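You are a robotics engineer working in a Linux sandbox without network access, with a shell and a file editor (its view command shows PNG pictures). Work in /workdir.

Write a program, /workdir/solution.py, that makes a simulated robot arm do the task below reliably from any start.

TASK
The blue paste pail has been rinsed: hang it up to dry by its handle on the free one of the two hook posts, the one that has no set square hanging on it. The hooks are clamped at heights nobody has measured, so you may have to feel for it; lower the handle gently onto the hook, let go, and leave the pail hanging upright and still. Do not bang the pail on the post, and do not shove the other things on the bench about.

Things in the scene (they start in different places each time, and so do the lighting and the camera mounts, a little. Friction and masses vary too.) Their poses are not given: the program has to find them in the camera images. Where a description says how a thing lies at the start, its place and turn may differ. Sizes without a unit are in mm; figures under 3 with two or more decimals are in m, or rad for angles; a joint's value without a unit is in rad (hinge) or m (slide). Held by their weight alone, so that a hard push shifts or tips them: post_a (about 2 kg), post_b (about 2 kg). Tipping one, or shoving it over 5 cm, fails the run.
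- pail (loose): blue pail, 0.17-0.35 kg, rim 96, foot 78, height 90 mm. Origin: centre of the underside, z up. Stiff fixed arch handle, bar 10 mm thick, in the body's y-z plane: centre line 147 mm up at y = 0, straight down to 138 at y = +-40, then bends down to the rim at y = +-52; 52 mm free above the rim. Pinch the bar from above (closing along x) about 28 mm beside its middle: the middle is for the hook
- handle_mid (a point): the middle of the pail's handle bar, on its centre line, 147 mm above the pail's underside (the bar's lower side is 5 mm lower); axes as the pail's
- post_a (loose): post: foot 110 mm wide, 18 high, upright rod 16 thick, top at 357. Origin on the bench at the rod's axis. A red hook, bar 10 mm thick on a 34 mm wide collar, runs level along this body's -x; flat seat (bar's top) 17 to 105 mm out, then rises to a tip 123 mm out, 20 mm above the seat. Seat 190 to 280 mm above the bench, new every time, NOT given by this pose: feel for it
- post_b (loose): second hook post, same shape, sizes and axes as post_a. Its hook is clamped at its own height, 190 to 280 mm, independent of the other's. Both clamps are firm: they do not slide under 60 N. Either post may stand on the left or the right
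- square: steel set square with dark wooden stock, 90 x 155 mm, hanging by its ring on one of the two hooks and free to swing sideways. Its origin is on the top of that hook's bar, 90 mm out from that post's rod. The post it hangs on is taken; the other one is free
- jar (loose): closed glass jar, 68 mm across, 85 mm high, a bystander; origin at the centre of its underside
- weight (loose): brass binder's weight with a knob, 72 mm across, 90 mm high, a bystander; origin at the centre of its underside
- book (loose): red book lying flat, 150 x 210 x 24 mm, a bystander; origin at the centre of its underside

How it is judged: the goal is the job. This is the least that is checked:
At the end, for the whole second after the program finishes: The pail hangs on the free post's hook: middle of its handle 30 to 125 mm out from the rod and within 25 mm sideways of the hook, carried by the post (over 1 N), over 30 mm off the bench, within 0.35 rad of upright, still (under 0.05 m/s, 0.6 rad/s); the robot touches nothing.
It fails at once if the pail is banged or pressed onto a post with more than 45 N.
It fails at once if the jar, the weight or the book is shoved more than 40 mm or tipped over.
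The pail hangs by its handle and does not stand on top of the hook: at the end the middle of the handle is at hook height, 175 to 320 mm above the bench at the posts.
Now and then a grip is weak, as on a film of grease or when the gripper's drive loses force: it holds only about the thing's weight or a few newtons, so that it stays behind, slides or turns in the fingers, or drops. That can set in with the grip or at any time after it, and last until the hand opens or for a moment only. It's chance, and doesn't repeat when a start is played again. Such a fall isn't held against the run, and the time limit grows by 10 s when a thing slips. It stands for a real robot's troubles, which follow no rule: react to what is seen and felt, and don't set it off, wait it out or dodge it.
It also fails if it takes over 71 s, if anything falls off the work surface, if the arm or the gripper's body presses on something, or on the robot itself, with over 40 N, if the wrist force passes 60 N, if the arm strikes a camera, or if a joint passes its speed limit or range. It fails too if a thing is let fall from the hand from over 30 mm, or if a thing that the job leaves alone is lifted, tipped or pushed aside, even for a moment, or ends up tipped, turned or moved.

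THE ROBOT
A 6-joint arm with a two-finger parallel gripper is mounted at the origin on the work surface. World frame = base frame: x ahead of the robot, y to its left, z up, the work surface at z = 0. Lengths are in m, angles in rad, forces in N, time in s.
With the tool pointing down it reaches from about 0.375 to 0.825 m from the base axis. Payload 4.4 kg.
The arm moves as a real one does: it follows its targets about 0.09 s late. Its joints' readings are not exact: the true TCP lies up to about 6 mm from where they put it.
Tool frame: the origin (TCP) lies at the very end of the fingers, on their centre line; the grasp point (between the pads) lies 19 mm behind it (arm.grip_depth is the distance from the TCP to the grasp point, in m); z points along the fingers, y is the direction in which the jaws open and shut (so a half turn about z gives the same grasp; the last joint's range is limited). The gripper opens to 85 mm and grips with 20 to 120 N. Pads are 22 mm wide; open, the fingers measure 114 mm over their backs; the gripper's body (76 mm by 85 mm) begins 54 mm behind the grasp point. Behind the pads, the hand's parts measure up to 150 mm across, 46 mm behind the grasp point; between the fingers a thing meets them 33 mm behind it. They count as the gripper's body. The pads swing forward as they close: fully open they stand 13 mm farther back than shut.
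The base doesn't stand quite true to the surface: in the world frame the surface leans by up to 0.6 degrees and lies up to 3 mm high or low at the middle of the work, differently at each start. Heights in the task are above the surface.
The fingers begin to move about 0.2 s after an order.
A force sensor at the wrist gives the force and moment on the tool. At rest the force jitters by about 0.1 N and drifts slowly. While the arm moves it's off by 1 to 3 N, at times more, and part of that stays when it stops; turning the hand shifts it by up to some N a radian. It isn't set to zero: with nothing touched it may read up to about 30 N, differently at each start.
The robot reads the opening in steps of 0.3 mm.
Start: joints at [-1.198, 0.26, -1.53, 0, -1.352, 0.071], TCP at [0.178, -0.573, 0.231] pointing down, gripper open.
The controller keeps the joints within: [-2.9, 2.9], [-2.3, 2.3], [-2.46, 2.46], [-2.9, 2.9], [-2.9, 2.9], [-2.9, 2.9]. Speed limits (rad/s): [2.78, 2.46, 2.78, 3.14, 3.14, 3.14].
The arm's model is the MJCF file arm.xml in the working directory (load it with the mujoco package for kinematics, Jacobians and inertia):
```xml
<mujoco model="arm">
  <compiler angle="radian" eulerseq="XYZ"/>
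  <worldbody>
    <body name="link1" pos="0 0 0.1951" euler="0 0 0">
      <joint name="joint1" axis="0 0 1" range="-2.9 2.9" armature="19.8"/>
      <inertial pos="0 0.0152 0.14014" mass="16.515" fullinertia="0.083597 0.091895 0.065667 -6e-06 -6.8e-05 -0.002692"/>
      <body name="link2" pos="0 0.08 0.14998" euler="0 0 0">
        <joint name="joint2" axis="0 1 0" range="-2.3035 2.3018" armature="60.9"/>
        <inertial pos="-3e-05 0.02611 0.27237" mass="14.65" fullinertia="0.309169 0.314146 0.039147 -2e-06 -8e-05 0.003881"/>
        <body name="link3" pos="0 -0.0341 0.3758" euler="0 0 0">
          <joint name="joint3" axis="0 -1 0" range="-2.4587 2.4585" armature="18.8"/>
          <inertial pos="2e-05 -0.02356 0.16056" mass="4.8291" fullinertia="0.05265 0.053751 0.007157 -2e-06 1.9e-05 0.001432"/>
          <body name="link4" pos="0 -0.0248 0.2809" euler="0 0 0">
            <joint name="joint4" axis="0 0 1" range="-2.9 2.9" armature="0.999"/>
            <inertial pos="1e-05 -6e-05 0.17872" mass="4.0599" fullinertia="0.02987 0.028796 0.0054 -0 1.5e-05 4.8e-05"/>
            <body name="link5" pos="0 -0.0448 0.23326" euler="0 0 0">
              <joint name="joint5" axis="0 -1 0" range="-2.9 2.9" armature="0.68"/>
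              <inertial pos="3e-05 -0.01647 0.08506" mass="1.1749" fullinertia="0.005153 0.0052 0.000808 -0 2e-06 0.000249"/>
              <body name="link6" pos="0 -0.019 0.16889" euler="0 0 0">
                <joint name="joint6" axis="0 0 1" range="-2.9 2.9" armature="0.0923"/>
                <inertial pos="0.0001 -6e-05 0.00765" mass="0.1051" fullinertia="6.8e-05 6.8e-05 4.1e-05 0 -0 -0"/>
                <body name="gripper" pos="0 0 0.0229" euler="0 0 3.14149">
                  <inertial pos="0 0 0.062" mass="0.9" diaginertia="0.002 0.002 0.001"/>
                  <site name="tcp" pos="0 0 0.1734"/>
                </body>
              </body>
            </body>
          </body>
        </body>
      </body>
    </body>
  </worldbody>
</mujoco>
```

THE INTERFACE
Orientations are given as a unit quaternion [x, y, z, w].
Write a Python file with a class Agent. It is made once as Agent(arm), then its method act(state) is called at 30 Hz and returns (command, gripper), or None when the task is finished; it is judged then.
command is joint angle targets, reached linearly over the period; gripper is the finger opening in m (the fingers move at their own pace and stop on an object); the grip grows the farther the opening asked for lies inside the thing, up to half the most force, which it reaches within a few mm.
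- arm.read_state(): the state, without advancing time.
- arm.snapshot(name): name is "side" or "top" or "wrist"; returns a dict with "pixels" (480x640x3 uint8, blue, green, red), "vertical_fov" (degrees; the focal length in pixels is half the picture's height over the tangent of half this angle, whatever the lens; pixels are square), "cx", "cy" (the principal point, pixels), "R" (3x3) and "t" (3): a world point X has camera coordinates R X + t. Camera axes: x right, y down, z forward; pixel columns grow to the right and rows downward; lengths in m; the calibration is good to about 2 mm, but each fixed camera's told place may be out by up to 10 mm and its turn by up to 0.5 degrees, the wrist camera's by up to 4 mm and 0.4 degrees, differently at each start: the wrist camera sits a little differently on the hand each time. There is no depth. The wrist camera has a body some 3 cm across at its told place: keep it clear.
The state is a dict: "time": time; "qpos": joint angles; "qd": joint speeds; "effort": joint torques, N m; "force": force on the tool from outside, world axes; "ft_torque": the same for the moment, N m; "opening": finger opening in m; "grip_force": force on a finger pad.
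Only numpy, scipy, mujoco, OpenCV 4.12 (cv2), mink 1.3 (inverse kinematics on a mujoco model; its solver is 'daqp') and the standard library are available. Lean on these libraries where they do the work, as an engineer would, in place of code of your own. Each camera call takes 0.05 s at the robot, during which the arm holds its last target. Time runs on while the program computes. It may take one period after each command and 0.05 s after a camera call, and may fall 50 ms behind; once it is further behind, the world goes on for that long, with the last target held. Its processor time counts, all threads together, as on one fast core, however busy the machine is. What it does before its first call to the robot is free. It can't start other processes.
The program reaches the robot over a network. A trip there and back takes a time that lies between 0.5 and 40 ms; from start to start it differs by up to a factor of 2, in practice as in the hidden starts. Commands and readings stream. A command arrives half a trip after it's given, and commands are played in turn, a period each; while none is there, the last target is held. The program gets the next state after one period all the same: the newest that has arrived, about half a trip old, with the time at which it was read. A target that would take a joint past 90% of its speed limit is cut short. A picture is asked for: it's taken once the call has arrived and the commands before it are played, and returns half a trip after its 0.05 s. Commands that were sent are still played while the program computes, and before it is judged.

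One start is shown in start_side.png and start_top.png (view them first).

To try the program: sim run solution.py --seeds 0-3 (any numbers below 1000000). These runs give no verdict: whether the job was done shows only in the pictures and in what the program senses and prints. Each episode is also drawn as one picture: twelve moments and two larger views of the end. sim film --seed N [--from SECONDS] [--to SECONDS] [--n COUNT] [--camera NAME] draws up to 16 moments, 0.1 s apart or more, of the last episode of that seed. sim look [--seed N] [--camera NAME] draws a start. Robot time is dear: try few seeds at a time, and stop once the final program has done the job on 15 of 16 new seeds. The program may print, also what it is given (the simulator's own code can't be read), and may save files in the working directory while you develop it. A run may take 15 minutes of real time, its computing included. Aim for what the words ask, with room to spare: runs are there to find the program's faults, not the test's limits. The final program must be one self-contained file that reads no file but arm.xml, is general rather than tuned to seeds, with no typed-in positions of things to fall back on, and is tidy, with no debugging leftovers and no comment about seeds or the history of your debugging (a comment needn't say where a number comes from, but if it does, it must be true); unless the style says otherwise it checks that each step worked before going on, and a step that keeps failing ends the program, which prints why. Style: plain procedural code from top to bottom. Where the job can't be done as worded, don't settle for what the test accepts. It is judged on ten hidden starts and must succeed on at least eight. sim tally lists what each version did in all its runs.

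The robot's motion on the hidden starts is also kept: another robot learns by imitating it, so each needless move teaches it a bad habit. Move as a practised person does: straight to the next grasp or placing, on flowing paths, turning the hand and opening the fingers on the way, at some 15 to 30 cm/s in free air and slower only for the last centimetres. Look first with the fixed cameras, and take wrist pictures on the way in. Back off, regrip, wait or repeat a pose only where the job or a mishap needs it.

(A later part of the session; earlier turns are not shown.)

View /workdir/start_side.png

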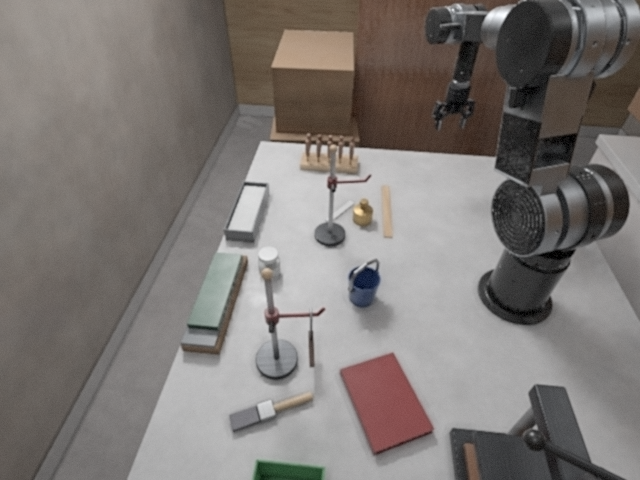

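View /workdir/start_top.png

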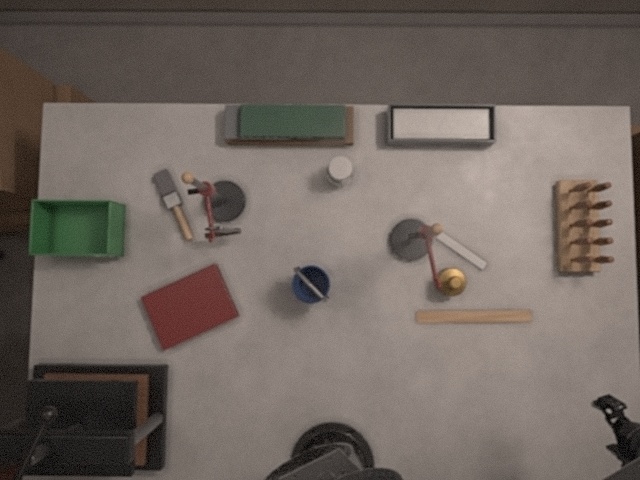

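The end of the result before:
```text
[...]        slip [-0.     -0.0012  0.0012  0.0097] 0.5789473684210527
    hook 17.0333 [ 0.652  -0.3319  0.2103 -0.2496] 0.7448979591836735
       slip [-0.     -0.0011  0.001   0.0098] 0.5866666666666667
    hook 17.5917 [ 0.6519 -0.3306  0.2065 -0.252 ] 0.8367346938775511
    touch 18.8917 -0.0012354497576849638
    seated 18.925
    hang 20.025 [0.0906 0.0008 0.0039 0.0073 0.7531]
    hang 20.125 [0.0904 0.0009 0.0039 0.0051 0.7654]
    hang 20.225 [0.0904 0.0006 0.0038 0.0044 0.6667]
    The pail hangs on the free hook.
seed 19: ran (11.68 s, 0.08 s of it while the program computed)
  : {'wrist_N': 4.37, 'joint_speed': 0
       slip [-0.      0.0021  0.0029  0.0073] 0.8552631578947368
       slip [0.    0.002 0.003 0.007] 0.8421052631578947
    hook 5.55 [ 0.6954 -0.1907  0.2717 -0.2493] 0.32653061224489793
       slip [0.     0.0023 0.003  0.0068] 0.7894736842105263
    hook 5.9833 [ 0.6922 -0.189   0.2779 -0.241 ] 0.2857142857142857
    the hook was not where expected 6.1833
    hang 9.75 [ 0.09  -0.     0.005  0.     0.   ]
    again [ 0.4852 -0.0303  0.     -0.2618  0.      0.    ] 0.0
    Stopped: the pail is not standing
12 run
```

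```bash
cd /workdir; for s in 8 9 10 11 12 13 14 15 16 17 18 19; do cp logs/s$s.pkl keep/n$s.pkl; done; cp logs/s2.pkl keep/n2.pkl; cp out.txt keep/n.txt; grep -A40 "seed 15:" out.txt | grep -E "plan|pail|grip" ; grep -A12 "seed 18:" out.txt;python - <<'E'
from u import *
ims=[]
for s,ks in ((15,range(5,17)),(19,range(5,12)),(18,(5,6)),(13,(5,6))):
    L=pickle.load(open(f'logs/s{s}.pkl','rb'))
    for j in ks:
        n,k,r=L['shots'][j]
        if n!='wrist': continue
        im=r['pixels'].copy();cv2.putText(im,'%d %.2f'%(s,L['st'][k-1]['time']),(5,30),0,1,(0,255,0),2);ims.append(im)
    L=pickle.load(open(f'logs/s{s}.pkl','rb'))
    if s==15: ims+=[r['pixels'] for n,k,r in L['shots'][-8:] if n=='wrist']
cv2.imwrite('pics/a.png',cv2.resize(grid(ims,5),None,fx=.65,fy=.65,interpolation=cv2.INTER_AREA))
E
```

View /workdir/pics/a.png

```text
    plan [0.4432 0.1161 0.     2.4288 0.     0.    ] [ 0.     -0.028   0.1247  1.5708  0.      0.    ] 3.141592653589793 [ 0.6785  0.3384  0.2799 -0.2781]
    pail 3.0667 [ 0.4508  0.1142 -0.0015  2.4232  0.      0.    ] 0.5875
    pail 3.5667 [ 0.449   0.1112 -0.0014  2.4259  0.      0.    ] 0.6163522012578616
    grip 4.5583 0.008150000000000001 58.68414156138897 [ 0.0004  0.0002  0.0012  6.285  -0.0021  0.0012] 0.8552631578947368
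    the pail slipped 6.55
    plan [0.4616 0.1236 0.     3.5024 0.     0.    ] [ 0.     -0.028   0.1247  1.5708  0.      0.    ] 3.141592653589793 [ 0.6843  0.3336  0.2785 -0.2781]
    pail 10.55 [0.4615 0.1235 0.001  3.7399 0.     0.    ] 0.5930232558139535
    pail 11.9333 [0.4613 0.1235 0.0013 3.8429 0.     0.    ] 0.38095238095238093
    grip 12.9667 0.001304 0.0 [-0.0025  0.0039  0.0005  6.2798  0.0012  0.0039] 0.4868421052631579
    plan [0.461  0.1277 0.     2.427  0.     0.    ] [ 0.     -0.028   0.1247  1.5708  0.      0.    ] 3.141592653589793 [ 0.6843  0.3336  0.2785 -0.2781]
    pail 14.5333 [0.4611 0.1277 0.0007 2.4249 0.     0.    ] 0.7816091954022989
    pail 16.15 [0.4614 0.1241 0.0095 2.4377 0.     0.    ] 0.5120481927710844
    grip 17.1417 0.007824000000000001 47.247207798063755 [ 0.0025 -0.0004 -0.0109  6.2758  0.0014 -0.0006] 0.8846153846153846
    the pail slipped 19.975
    Stopped: the pail is not standing
    plan [ 0.5194 -0.1942  0.      3.9316  0.      0.    ] [ 0.     -0.028   0.1247  1.5708  0.      0.    ] 3.141592653589793 [ 0.7141 -0.2122  0.2635 -0.1136]
    pail 2.2083 [ 0.5301 -0.1875  0.0057  3.9481  0.      0.    ] 0.7294117647058823
    pail 2.7 [ 0.5296 -0.1877  0.0068  3.9456  0.      0.    ] 0.8048780487804879
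    grip 3.7 0.007824000000000001 58.958629220724106 [-0.0003 -0.0003 -0.0011  6.2762  0.0007  0.0003] 0.8311688311688312
seed 18: ran (21.58 s, 0.05 s of it while the program computed)
  peaks (forces smoothed over 0.04 s; joint_speed as a share of its limit): {'wrist_N': 7.09, 'joint_speed': 0.28}
  printed:
    plan [0.4189 0.1553 0.     4.0766 0.     0.    ] [ 0.     -0.028   0.1247  1.5708  0.      0.    ] 3.141592653589793 [ 0.6529 -0.3257  0.1983 -0.2622]
    pail 3.1333 [0.4172 0.1565 0.0016 4.0735 0.     0.    ] 0.7
    pail 3.6667 [0.4166 0.1543 0.0039 4.032  0.     0.    ] 0.5974842767295597
    grip 4.65 0.008150000000000001 58.93942102789879 [0.0005 0.0014 0.0008 6.2838 0.0019 0.0046] 0.7368421052631579
       slip [-0.0002 -0.0013  0.0048 -0.0048] 0.5974025974025974
       slip [-0.0002 -0.0014  0.0052 -0.0103] 0.5974025974025974
    the pail slipped 7.1167
    hang 11.5167 [0.09  0.    0.005 0.    0.   ]
    again [0.4167 0.1565 0.     0.92   0.     0.    ] 0.7625
    plan [0.4167 0.1565 0.     4.0615 0.     0.    ] [ 0.     -0.028   0.1247  1.5708  0.      0.    ] 3.141592653589793 [ 0.6506 -0.3266  0.2022 -0.2622]
```

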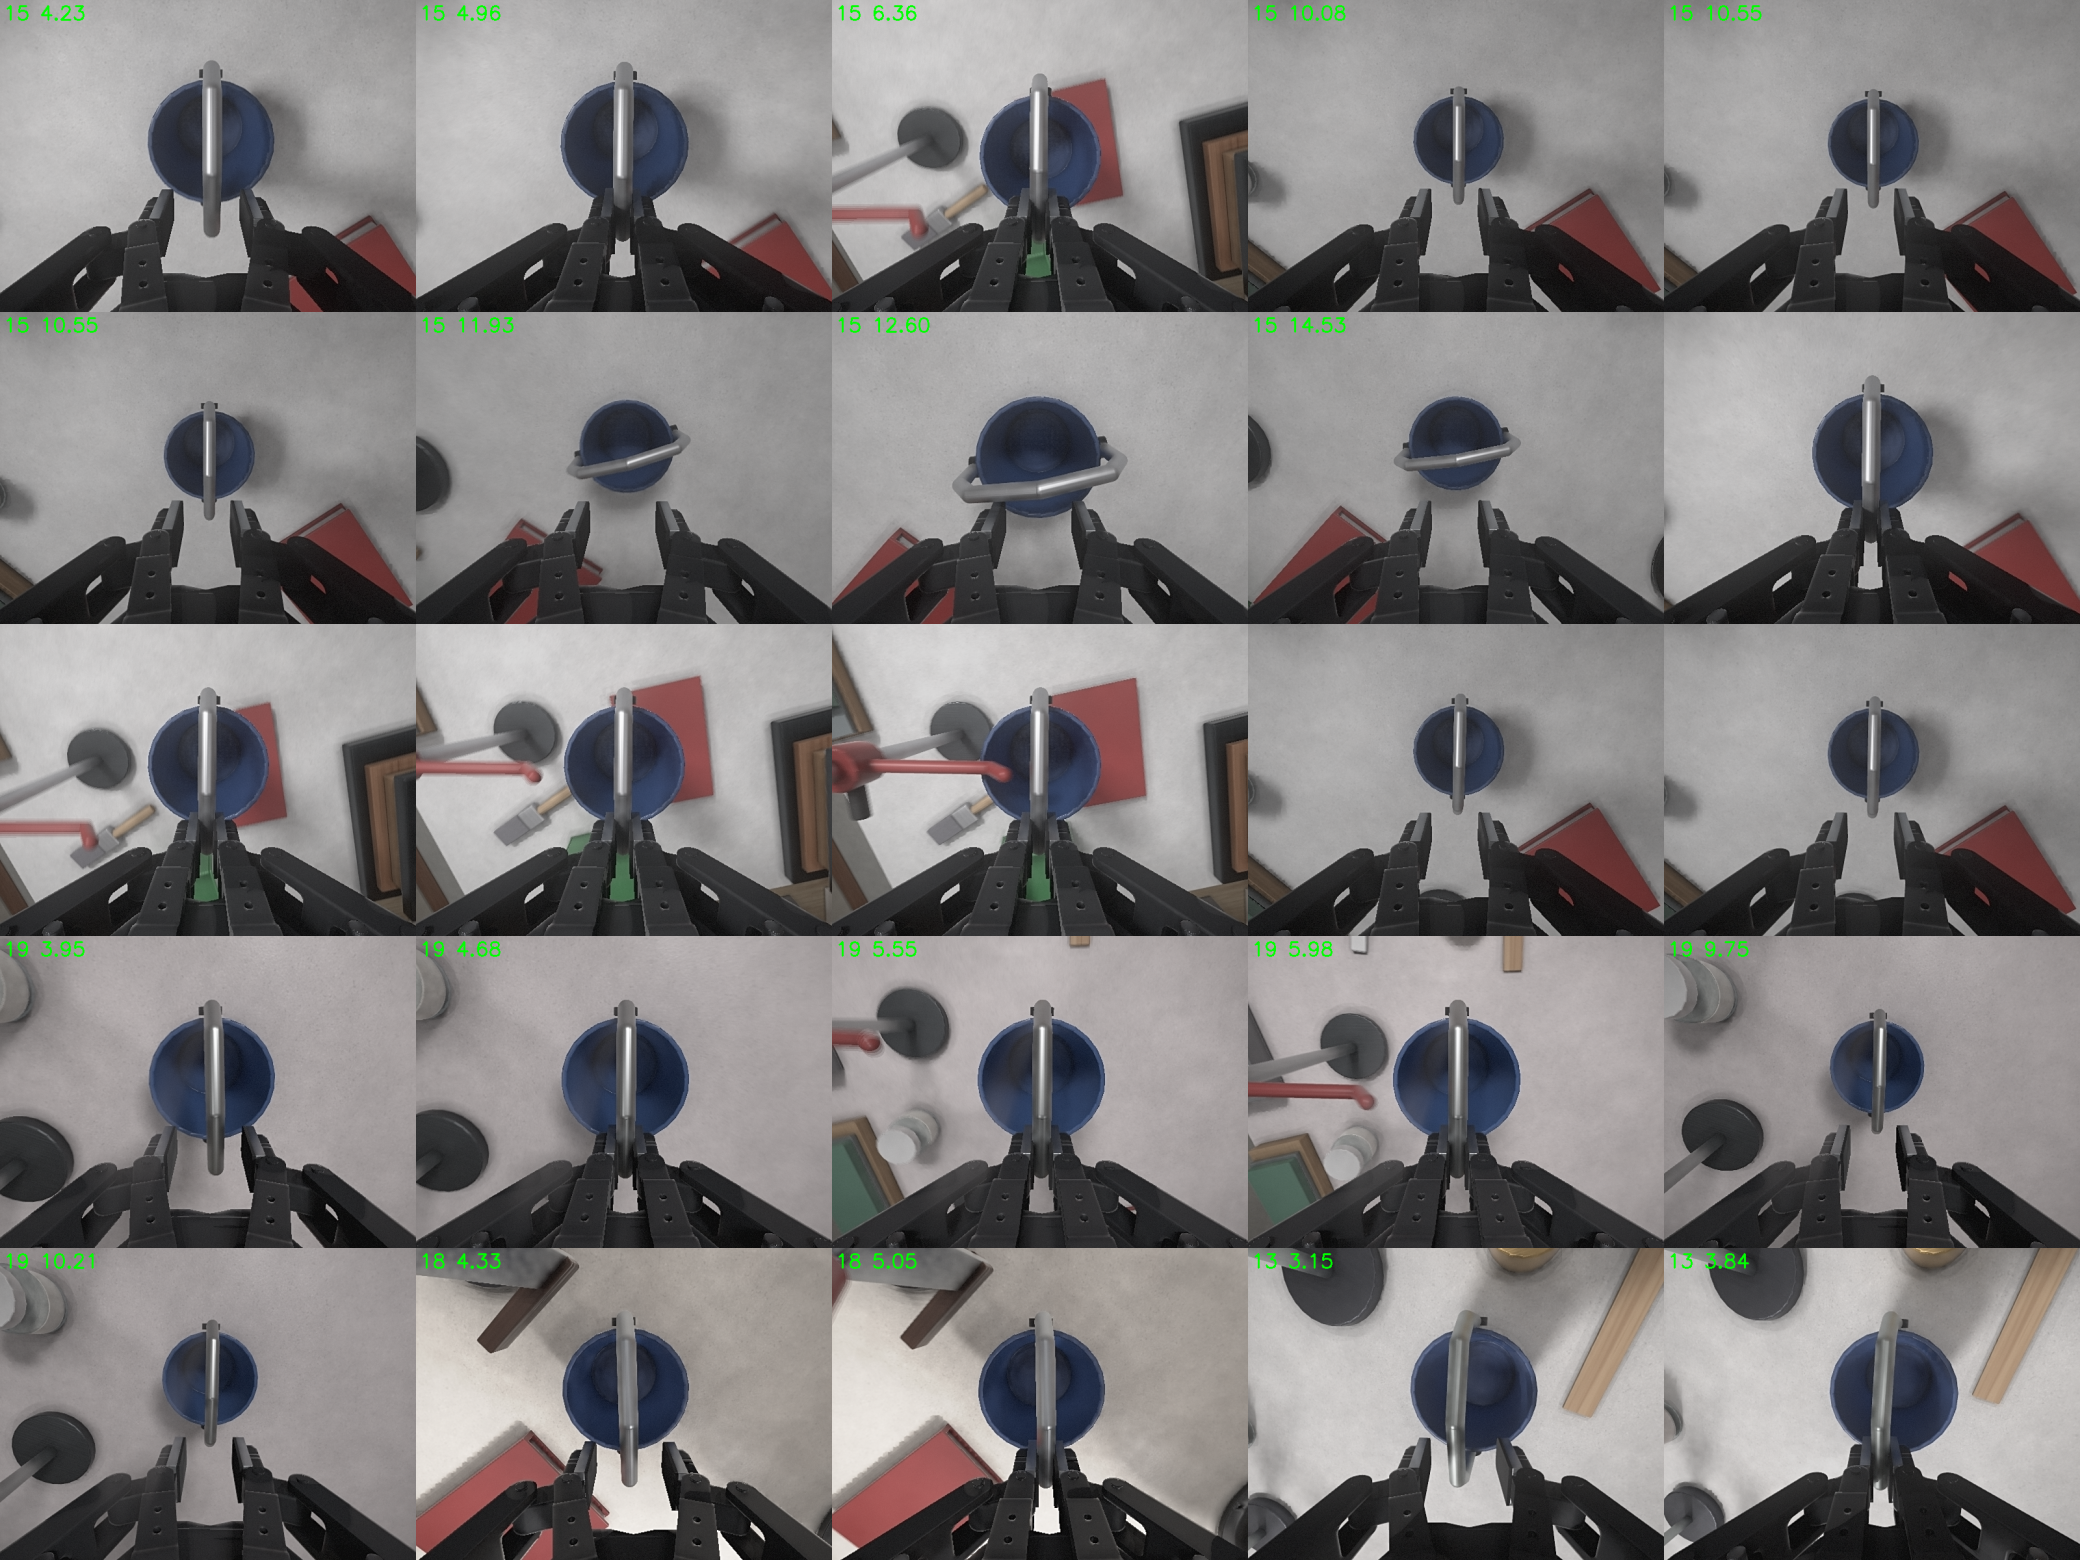

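```bash
cd /workdir; grep -A6 "seed 13:" out.txt; cat > cal.py <<'E'
from u import *
import re
exec(open('head.py').read()+open('vis.py').read()+open('mot.py').read())
np.set_printoptions(precision=1,suppress=True,linewidth=200)
ims=[]
for s in (2,8,10,12,13,15,17,18,19):
  L=pickle.load(open(f'keep/n{s}.pkl','rb'))
  it=iter([r for n,k,r in L['shots']]); r=Agent(SimpleNamespace(snapshot=lambda n:next(it))).robot; r.state=L['st'][0]; r.hand=measured_hand(r); survey(r)
  next(it);next(it); print(s)
  for j in range(4):
    v=wrist_view(r); held=invert(pinch(0,-0.2 if s==10 else 0))
    def ol(p,e): return pail_outline(compose(v['hand'],compose(np.concatenate([UP*PINCH_DEPTH+p[:3],p[3:]]),shifted(held,-UP*PINCH_DEPTH))),e)
    p,m=fit_outline([v],'blue',ol,np.zeros(6),[.002,.005,.008,.05,.1,.2],(28,14,6,3))
    o=ol(p,v['eye']);e,n,f=find_edges(v,'blue',o,4);g=((e-project(v,o[0]))*n).sum(1)
    print('  ',p[:3]*1000,p[3:]*57.3,'%.2f'%m,'rim %.1f %.1f handle %.1f %.1f'%(np.median(g[:48][f[:48]]),np.std(g[:48][f[:48]]),np.median(g[48:][f[48:]]),np.std(g[48:][f[48:]])))
    if j in(0,2) and s in (13,15,18,12):
      im=cv2.resize(L['shots'][5+j][2]['pixels'],None,fx=2,fy=2,interpolation=cv2.INTER_CUBIC)
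      for q in project(v,o[0][o[2]]): cv2.circle(im,tuple(np.round(q*2+.5).astype(int)),1,(0,255,0),-1)
      for q in e[f]: cv2.circle(im,tuple(np.round(q*2+.5).astype(int)),1,(0,0,255),-1)
      ims.append(im[160:760,420:900])
cv2.imwrite('pics/a.png',grid(ims,4))
E
python cal.py
```

View /workdir/pics/a.png

```text
seed 13: ran (13.68 s)
  peaks (forces smoothed over 0.04 s; joint_speed as a share of its limit): {'wrist_N': 3.77, 'joint_speed': 0.38}
  printed:
    plan [ 0.4813 -0.2294  0.      3.5471  0.      0.    ] [-0.0032 -0.028   0.125   1.5708  0.2     0.    ] 3.141592653589793 [ 0.6727 -0.2603  0.2849 -0.1401]
    pail 1.95 [ 0.4737 -0.2374  0.0018  3.5592  0.      0.    ] 0.7564102564102564
    pail 2.45 [ 0.4736 -0.2372  0.0022  3.5416  0.      0.    ] 0.7924528301886793
    grip 3.4417 0.008150000000000001 58.280052468180656 [0.0009 0.0016 0.0017 6.2822 0.0038 0.0032] 0.7866666666666666
2
   [0.2 0.2 0.3] [-0.3  0.4  0.3] 0.88 rim -0.0 0.7 handle -0.7 0.7
   [-0.  -1.2  1.2] [0.1 0.2 0.7] 0.83 rim -0.0 0.7 handle -0.7 0.7
   [-0.3 -1.2 -2.1] [-0.9 -2.8  8.3] 0.79 rim -0.1 0.6 handle -0.3 1.0
   [  0.6  -6.8 -50.1] [-0.3 -0.8 11.8] 0.53 rim -1.0 2.5 handle 0.4 0.6
8
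   [0.1 0.8 1.7] [ 0.6  0.4 -0.8] 0.84 rim -0.0 0.6 handle -0.5 1.1
   [-0.   0.6  2. ] [ 0.2  0.2 -0.3] 0.82 rim -0.1 0.6 handle -0.4 0.7
   [-0.   0.7  1.9] [ 0.1  0.2 -0.2] 0.80 rim -0.0 0.7 handle -0.4 1.0
   [-0.   0.7  2.1] [ 0.1  0.1 -0.3] 0.79 rim -0.0 0.8 handle -0.4 0.9
10
   [ 0.5  2.  -2.5] [ 1.   0.6 -0.8] 0.72 rim -0.0 0.8 handle 0.0 1.7
   [0.1 1.8 1.2] [ 1.9 -1.3  0.7] 0.78 rim 0.0 0.6 handle -0.0 1.5
   [0.  2.4 1.3] [ 1.6 -1.3  0.6] 0.74 rim -0.0 0.2 handle -0.2 1.7
   [-0.   2.3  1.3] [ 1.6 -1.6  0.4] 0.73 rim 0.0 0.4 handle 0.0 2.0
12
   [ 0.  -0.5  1.9] [ 1.3  1.3 -0.5] 0.82 rim -0.0 0.9 handle -0.5 1.2
   [ 0.1 -0.3  2.1] [0.4 1.4 0.2] 0.82 rim -0.0 0.5 handle -0.6 0.6
   [-0.1 -0.2  2.1] [0.3 1.5 0.3] 0.82 rim 0.0 0.4 handle -0.4 0.8
   [-0.  -0.4  2. ] [0.5 2.  0.1] 0.80 rim 0.0 0.5 handle -0.6 0.9
13
   [0.4 1.5 1.6] [ -0.3 -11.4  -0.2] 0.80 rim -0.0 0.4 handle -0.6 1.9
   [ 0.2 -2.8  3.5] [-1.1 -9.7  0.9] 0.84 rim -0.0 0.3 handle -0.4 1.0
   [ 0.3 -2.8  3.6] [ -1.1 -10.    0.8] 0.86 rim -0.0 0.3 handle -0.4 1.0
   [ 0.2 -2.9  3.6] [-1.  -9.8  0.8] 0.81 rim 0.0 0.4 handle -0.4 1.1
15
   [ 0.5 -0.1  1.3] [ 0.3  0.1 -0.1] 0.86 rim -0.1 0.5 handle -0.4 1.1
   [0.1 3.1 4.1] [-0.7 -0.8  0.7] 0.82 rim -0.0 0.3 handle -0.6 1.0
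   [-0.3  2.9  0.9] [-0.1 -0.7 10.4] 0.73 rim -0.0 0.7 handle -0.3 0.5
   [  0.1   0.2 -47.2] [-0.2  0.  14. ] 0.57 rim -1.2 2.3 handle 0.5 0.3
17
   [-0.2 -1.1 -1.2] [0.7 0.9 0.4] 0.82 rim -0.0 1.1 handle -0.7 0.6
   [-0.  -0.1  0.7] [0.4 1.1 0.4] 0.82 rim -0.1 0.8 handle -0.7 0.7
   [ 0.1 -0.   0.7] [-0.1  1.   0.6] 0.79 rim -0.0 1.3 handle -0.1 1.4
   [0.1 0.1 0.8] [-0.2  0.9  0.6] 0.79 rim 0.0 1.1 handle -0.2 1.5
18
   [-0.1 -0.4  0.8] [ 0.9  0.8 -0.5] 0.83 rim -0.0 0.5 handle -0.7 0.8
   [-0.1 -1.1  1.7] [0.4 1.8 0.2] 0.87 rim 0.0 0.4 handle -0.6 0.6
   [-0.  -1.   1.9] [0.4 1.8 0. ] 0.82 rim -0.0 0.5 handle -0.6 0.6
   [  0.4  -0.8 -59.5] [1.6 0.5 2. ] 0.82 rim -0.9 0.9 handle -0.3 0.9
19
   [-0.4 -2.7  0.6] [ 1.5  1.2 -0. ] 0.81 rim 0.0 1.0 handle -0.4 1.0
   [-0.1  1.2  3.3] [-0.3  0.3  0.7] 0.82 rim -0.0 1.0 handle -0.8 0.9
   [-0.   1.2  3.5] [-0.3  0.2  0.8] 0.84 rim -0.0 0.8 handle -0.8 0.8
   [-0.   1.3  3.4] [-0.2  0.5  0.8] 0.84 rim -0.0 1.0 handle -0.4 0.9
```

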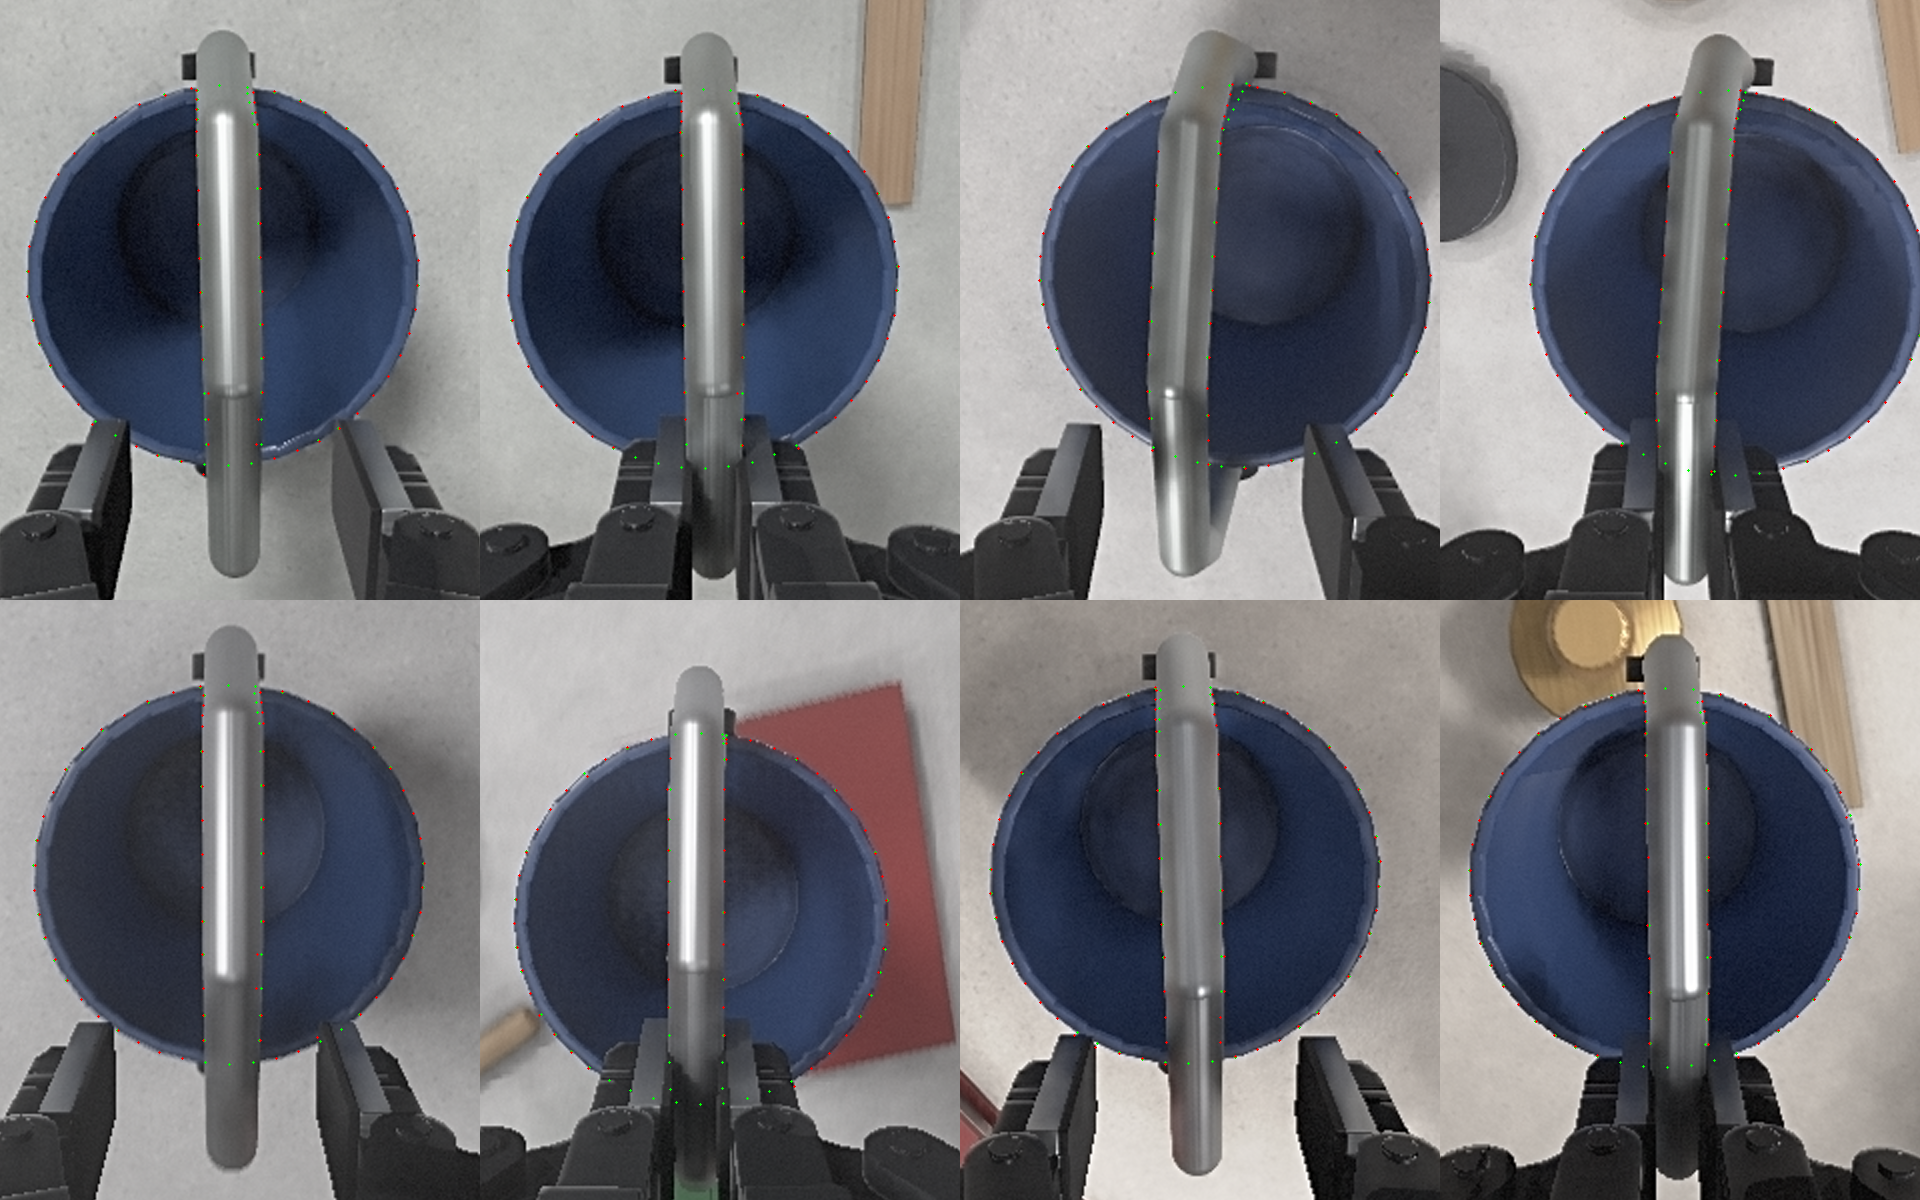

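```bash
cd /workdir; python - <<'E'
s=open('vis.py').read()
s=s.replace('''            expected += shape[2].sum()
''','''            expected += np.sum(shape[2] & in_picture(view, pixel))
''').replace("return pose, np.sum(np.abs(gap - slope @ step) < 1.5) / expected","return pose, np.sum(np.abs(gap - slope @ step) < 2) / max(expected, 20)")
s=s.replace('''def back_project''','''def in_picture(view, pixels):
    return np.all((pixels > 6) & (pixels < np.array(view["grey"].shape[::-1]) - 6), axis=-1)


def back_project''')
a=s.index('def largest_blob');b=s.index('def in_reach')
s=s[:a]+'''def largest_blob(measure, threshold, gap):
    """Centroid of the largest patch above the threshold, bridging `gap` pixels, or None."""
    mask = (cv2.GaussianBlur(measure, (0, 0), 2.5) > threshold).astype(np.uint8)
    mask = cv2.morphologyEx(mask, cv2.MORPH_CLOSE, np.ones((gap, gap), np.uint8))
    count, _, stats, centroids = cv2.connectedComponentsWithStats(mask)
    if count < 2 or stats[1:, cv2.CC_STAT_AREA].max() < 100:
        return None
    return centroids[1 + np.argmax(stats[1:, cv2.CC_STAT_AREA])]


'''+s[b:]
s=s.replace('''def blue_spot(blue):
    return largest_blob(blue, max(0.025, 0.4 * cv2.blur(blue, (9, 9)).max()))
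''','''def blue_spot(blue, gap):
    return largest_blob(blue, max(0.025, 0.35 * cv2.blur(blue, (9, 9)).max()), gap)
''')
s=s.replace("max(0.02, 0.6 * yellow.max()))","max(0.02, 0.6 * yellow.max()), 9)")
s=s.replace('def align_side_view','''def lying_pose(centre, heading, pitch, roll):
    """A pail on its side, by the centre of its body, where its mouth points and its roll."""
    axes = rot_z(heading) @ rot_vec([0, pitch, 0]) @ rot_z(roll)
    return pose_from(centre - axes[:, 2] * RIM_Z / 2, axes)


def handle_evidence(views, pail):
    """How well the handle's edges show, against whatever lies behind them."""
    corners, evidence = to_world(pail, HANDLE), []
    for view in views:
        bars = [bar_outline(view["eye"], a, b, BAR_R, 8) for a, b in zip(corners, corners[1:])]
        points, outward = (np.vstack(part) for part in zip(*bars))
        pixel = project(view, points)
        normal = unit(project(view, points + 0.001 * outward) - pixel)
        grey = sample(view["grey"], pixel[:, None] + np.arange(-3, 4)[:, None] * normal[:, None])
        contrast = np.abs(grey[:, 2:] - grey[:, :-2]) * [0.6, 0.9, 1, 0.9, 0.6]
        evidence.append(np.minimum(contrast.max(axis=1), 0.2).mean())
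    return np.mean(evidence)


def fit_lying(views, pail, rolls):
    """Refine a pail that lies on its side: the body by its outline, then the roll by the
    handle, trying `rolls` about the present one. Returns the pose and the match."""
    def outline(p, eye):
        points, outward, shown = pail_outline(lying_pose(p[:3], p[3], p[4], roll), eye)
        return points[:-HANDLE_POINTS], outward[:-HANDLE_POINTS], shown[:-HANDLE_POINTS]

    axes = axes_of(pail)
    heading, pitch = np.arctan2(axes[1, 2], axes[0, 2]), np.arccos(axes[2, 2])
    roll = np.arctan2(axes[2, 1], -axes[2, 0])
    centre = to_world(pail, UP * RIM_Z / 2)
    p, match = fit_outline(views, "blue", outline, [*centre, heading, pitch], [0.02, 0.02, 0.008, 0.3, 0.08],
                           search_reaches(views[-1], centre, (0.018, 0.01, 0.005, 0.003)))
    poses = [lying_pose(p[:3], p[3] + veer, p[4], roll + turn) for turn in rolls for veer in (-0.03, 0, 0.03)]
    return max(poses, key=lambda pose: handle_evidence(views, pose)), match


def locate_pail(view, blob):
    """The pail at a blue patch, standing or lying, and how well that matches."""
    standing, standing_match = fit_standing(view, blob)
    if standing_match > 0.65:
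        return standing, standing_match
    centre = back_project(view, blob, (RIM_R + FOOT_R) / 2)
    pitch = np.pi / 2 - np.arctan2(RIM_R - FOOT_R, RIM_Z)
    bodies = [fit_lying([view], lying_pose(centre, heading, pitch, 0), [0])
              for heading in np.linspace(0, 2 * np.pi, 12, endpoint=False)]
    bodies.sort(key=lambda body: -body[1])
    fits = [fit_lying([view], body, np.linspace(-1.3, 1.3, 27)) for body, _ in bodies[:4]]
    lying, match = max(fits, key=lambda fit: fit[1] + 4 * handle_evidence([view], fit[0]))
    return (lying, match) if match > standing_match else (standing, standing_match)


def is_standing(pail):
    return np.hypot(pail[4], pail[5]) < 0.5


def align_side_view''')
s=s.replace("edge, away = bar_outline(eye, start, end, BAR_R, 7)","edge, away = bar_outline(eye, start, end, BAR_R, HANDLE_POINTS // 8)")
s=s.replace("def pail_outline","HANDLE_POINTS = 56\n\n\ndef pail_outline")
open('vis.py','w').write(s)
E
cat > t3.py <<'E'
from u import *
import time
exec(open('head.py').read()+open('vis.py').read()+open('mot.py').read())
np.set_printoptions(precision=3,suppress=True,linewidth=200)
ims=[]
for f,j in [('drop8',-3),('drop9',-3),('drop10',-3),('drop11',-3),('n15',-3),('n15',9),('n19',-3),('n2',-1),('n15',-4)]:
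  r=pickle.load(open(f'keep/{f}.pkl','rb'))['shots'][j][2];v=make_view(r);t=time.process_time()
  p,m=locate_pail(v,blue_spot(v['blue'],35));print(f,p,m,handle_evidence([v],p),time.process_time()-t)
  im=r['pixels'].copy();o=pail_outline(p,v['eye'])
  for q in project(v,o[0][o[2]]): cv2.circle(im,tuple(np.round(q).astype(int)),1,(0,255,0),-1)
  cv2.polylines(im,[np.round(project(v,to_world(p,HANDLE))).astype(np.int32)],False,(0,255,255));ims.append(im)
cv2.imwrite('pics/a.png',grid(ims,3))
E
python t3.py
```

View /workdir/pics/a.png

```text
drop8 [ 0.416  0.433  0.037 -1.17  -1.365  0.531] 0.2777777777777778 0.10331467958167195 0.35592908599999995
drop9 [ 0.35  -0.179  0.036  1.394 -1.166  0.925] 0.5689655172413793 0.15490124579519032 0.34711730800000007
drop10 [ 0.38   0.14   0.037  3.126 -0.578  1.367] 0.603448275862069 0.18293489827774465 0.3478888629999999
drop11 [ 0.329  0.529  0.032  1.282 -0.284  1.4  ] 0.6551724137931034 0.05615147315547801 0.35617941399999964
n15 [ 0.464  0.126  0.    -0.726  0.     0.   ] 0.9629629629629629 0.17438159026205538 0.024802122000000093
n15 [ 0.462  0.124  0.    -0.717  0.     0.   ] 0.975 0.18091801237314936 0.023381799000000036
n19 [ 0.522 -0.019  0.     0.351  0.     0.   ] 0.8765432098765432 0.1343987641390413 0.02544480199999999
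n2 [ 0.461 -0.028  0.    -0.145  0.     0.   ] 0.9240506329113924 0.1825458640931174 0.024083933000000002
n15 [ 0.464  0.126  0.    -0.726  0.     0.   ] 0.9506172839506173 0.17434383486397564 0.024785718999999595
```

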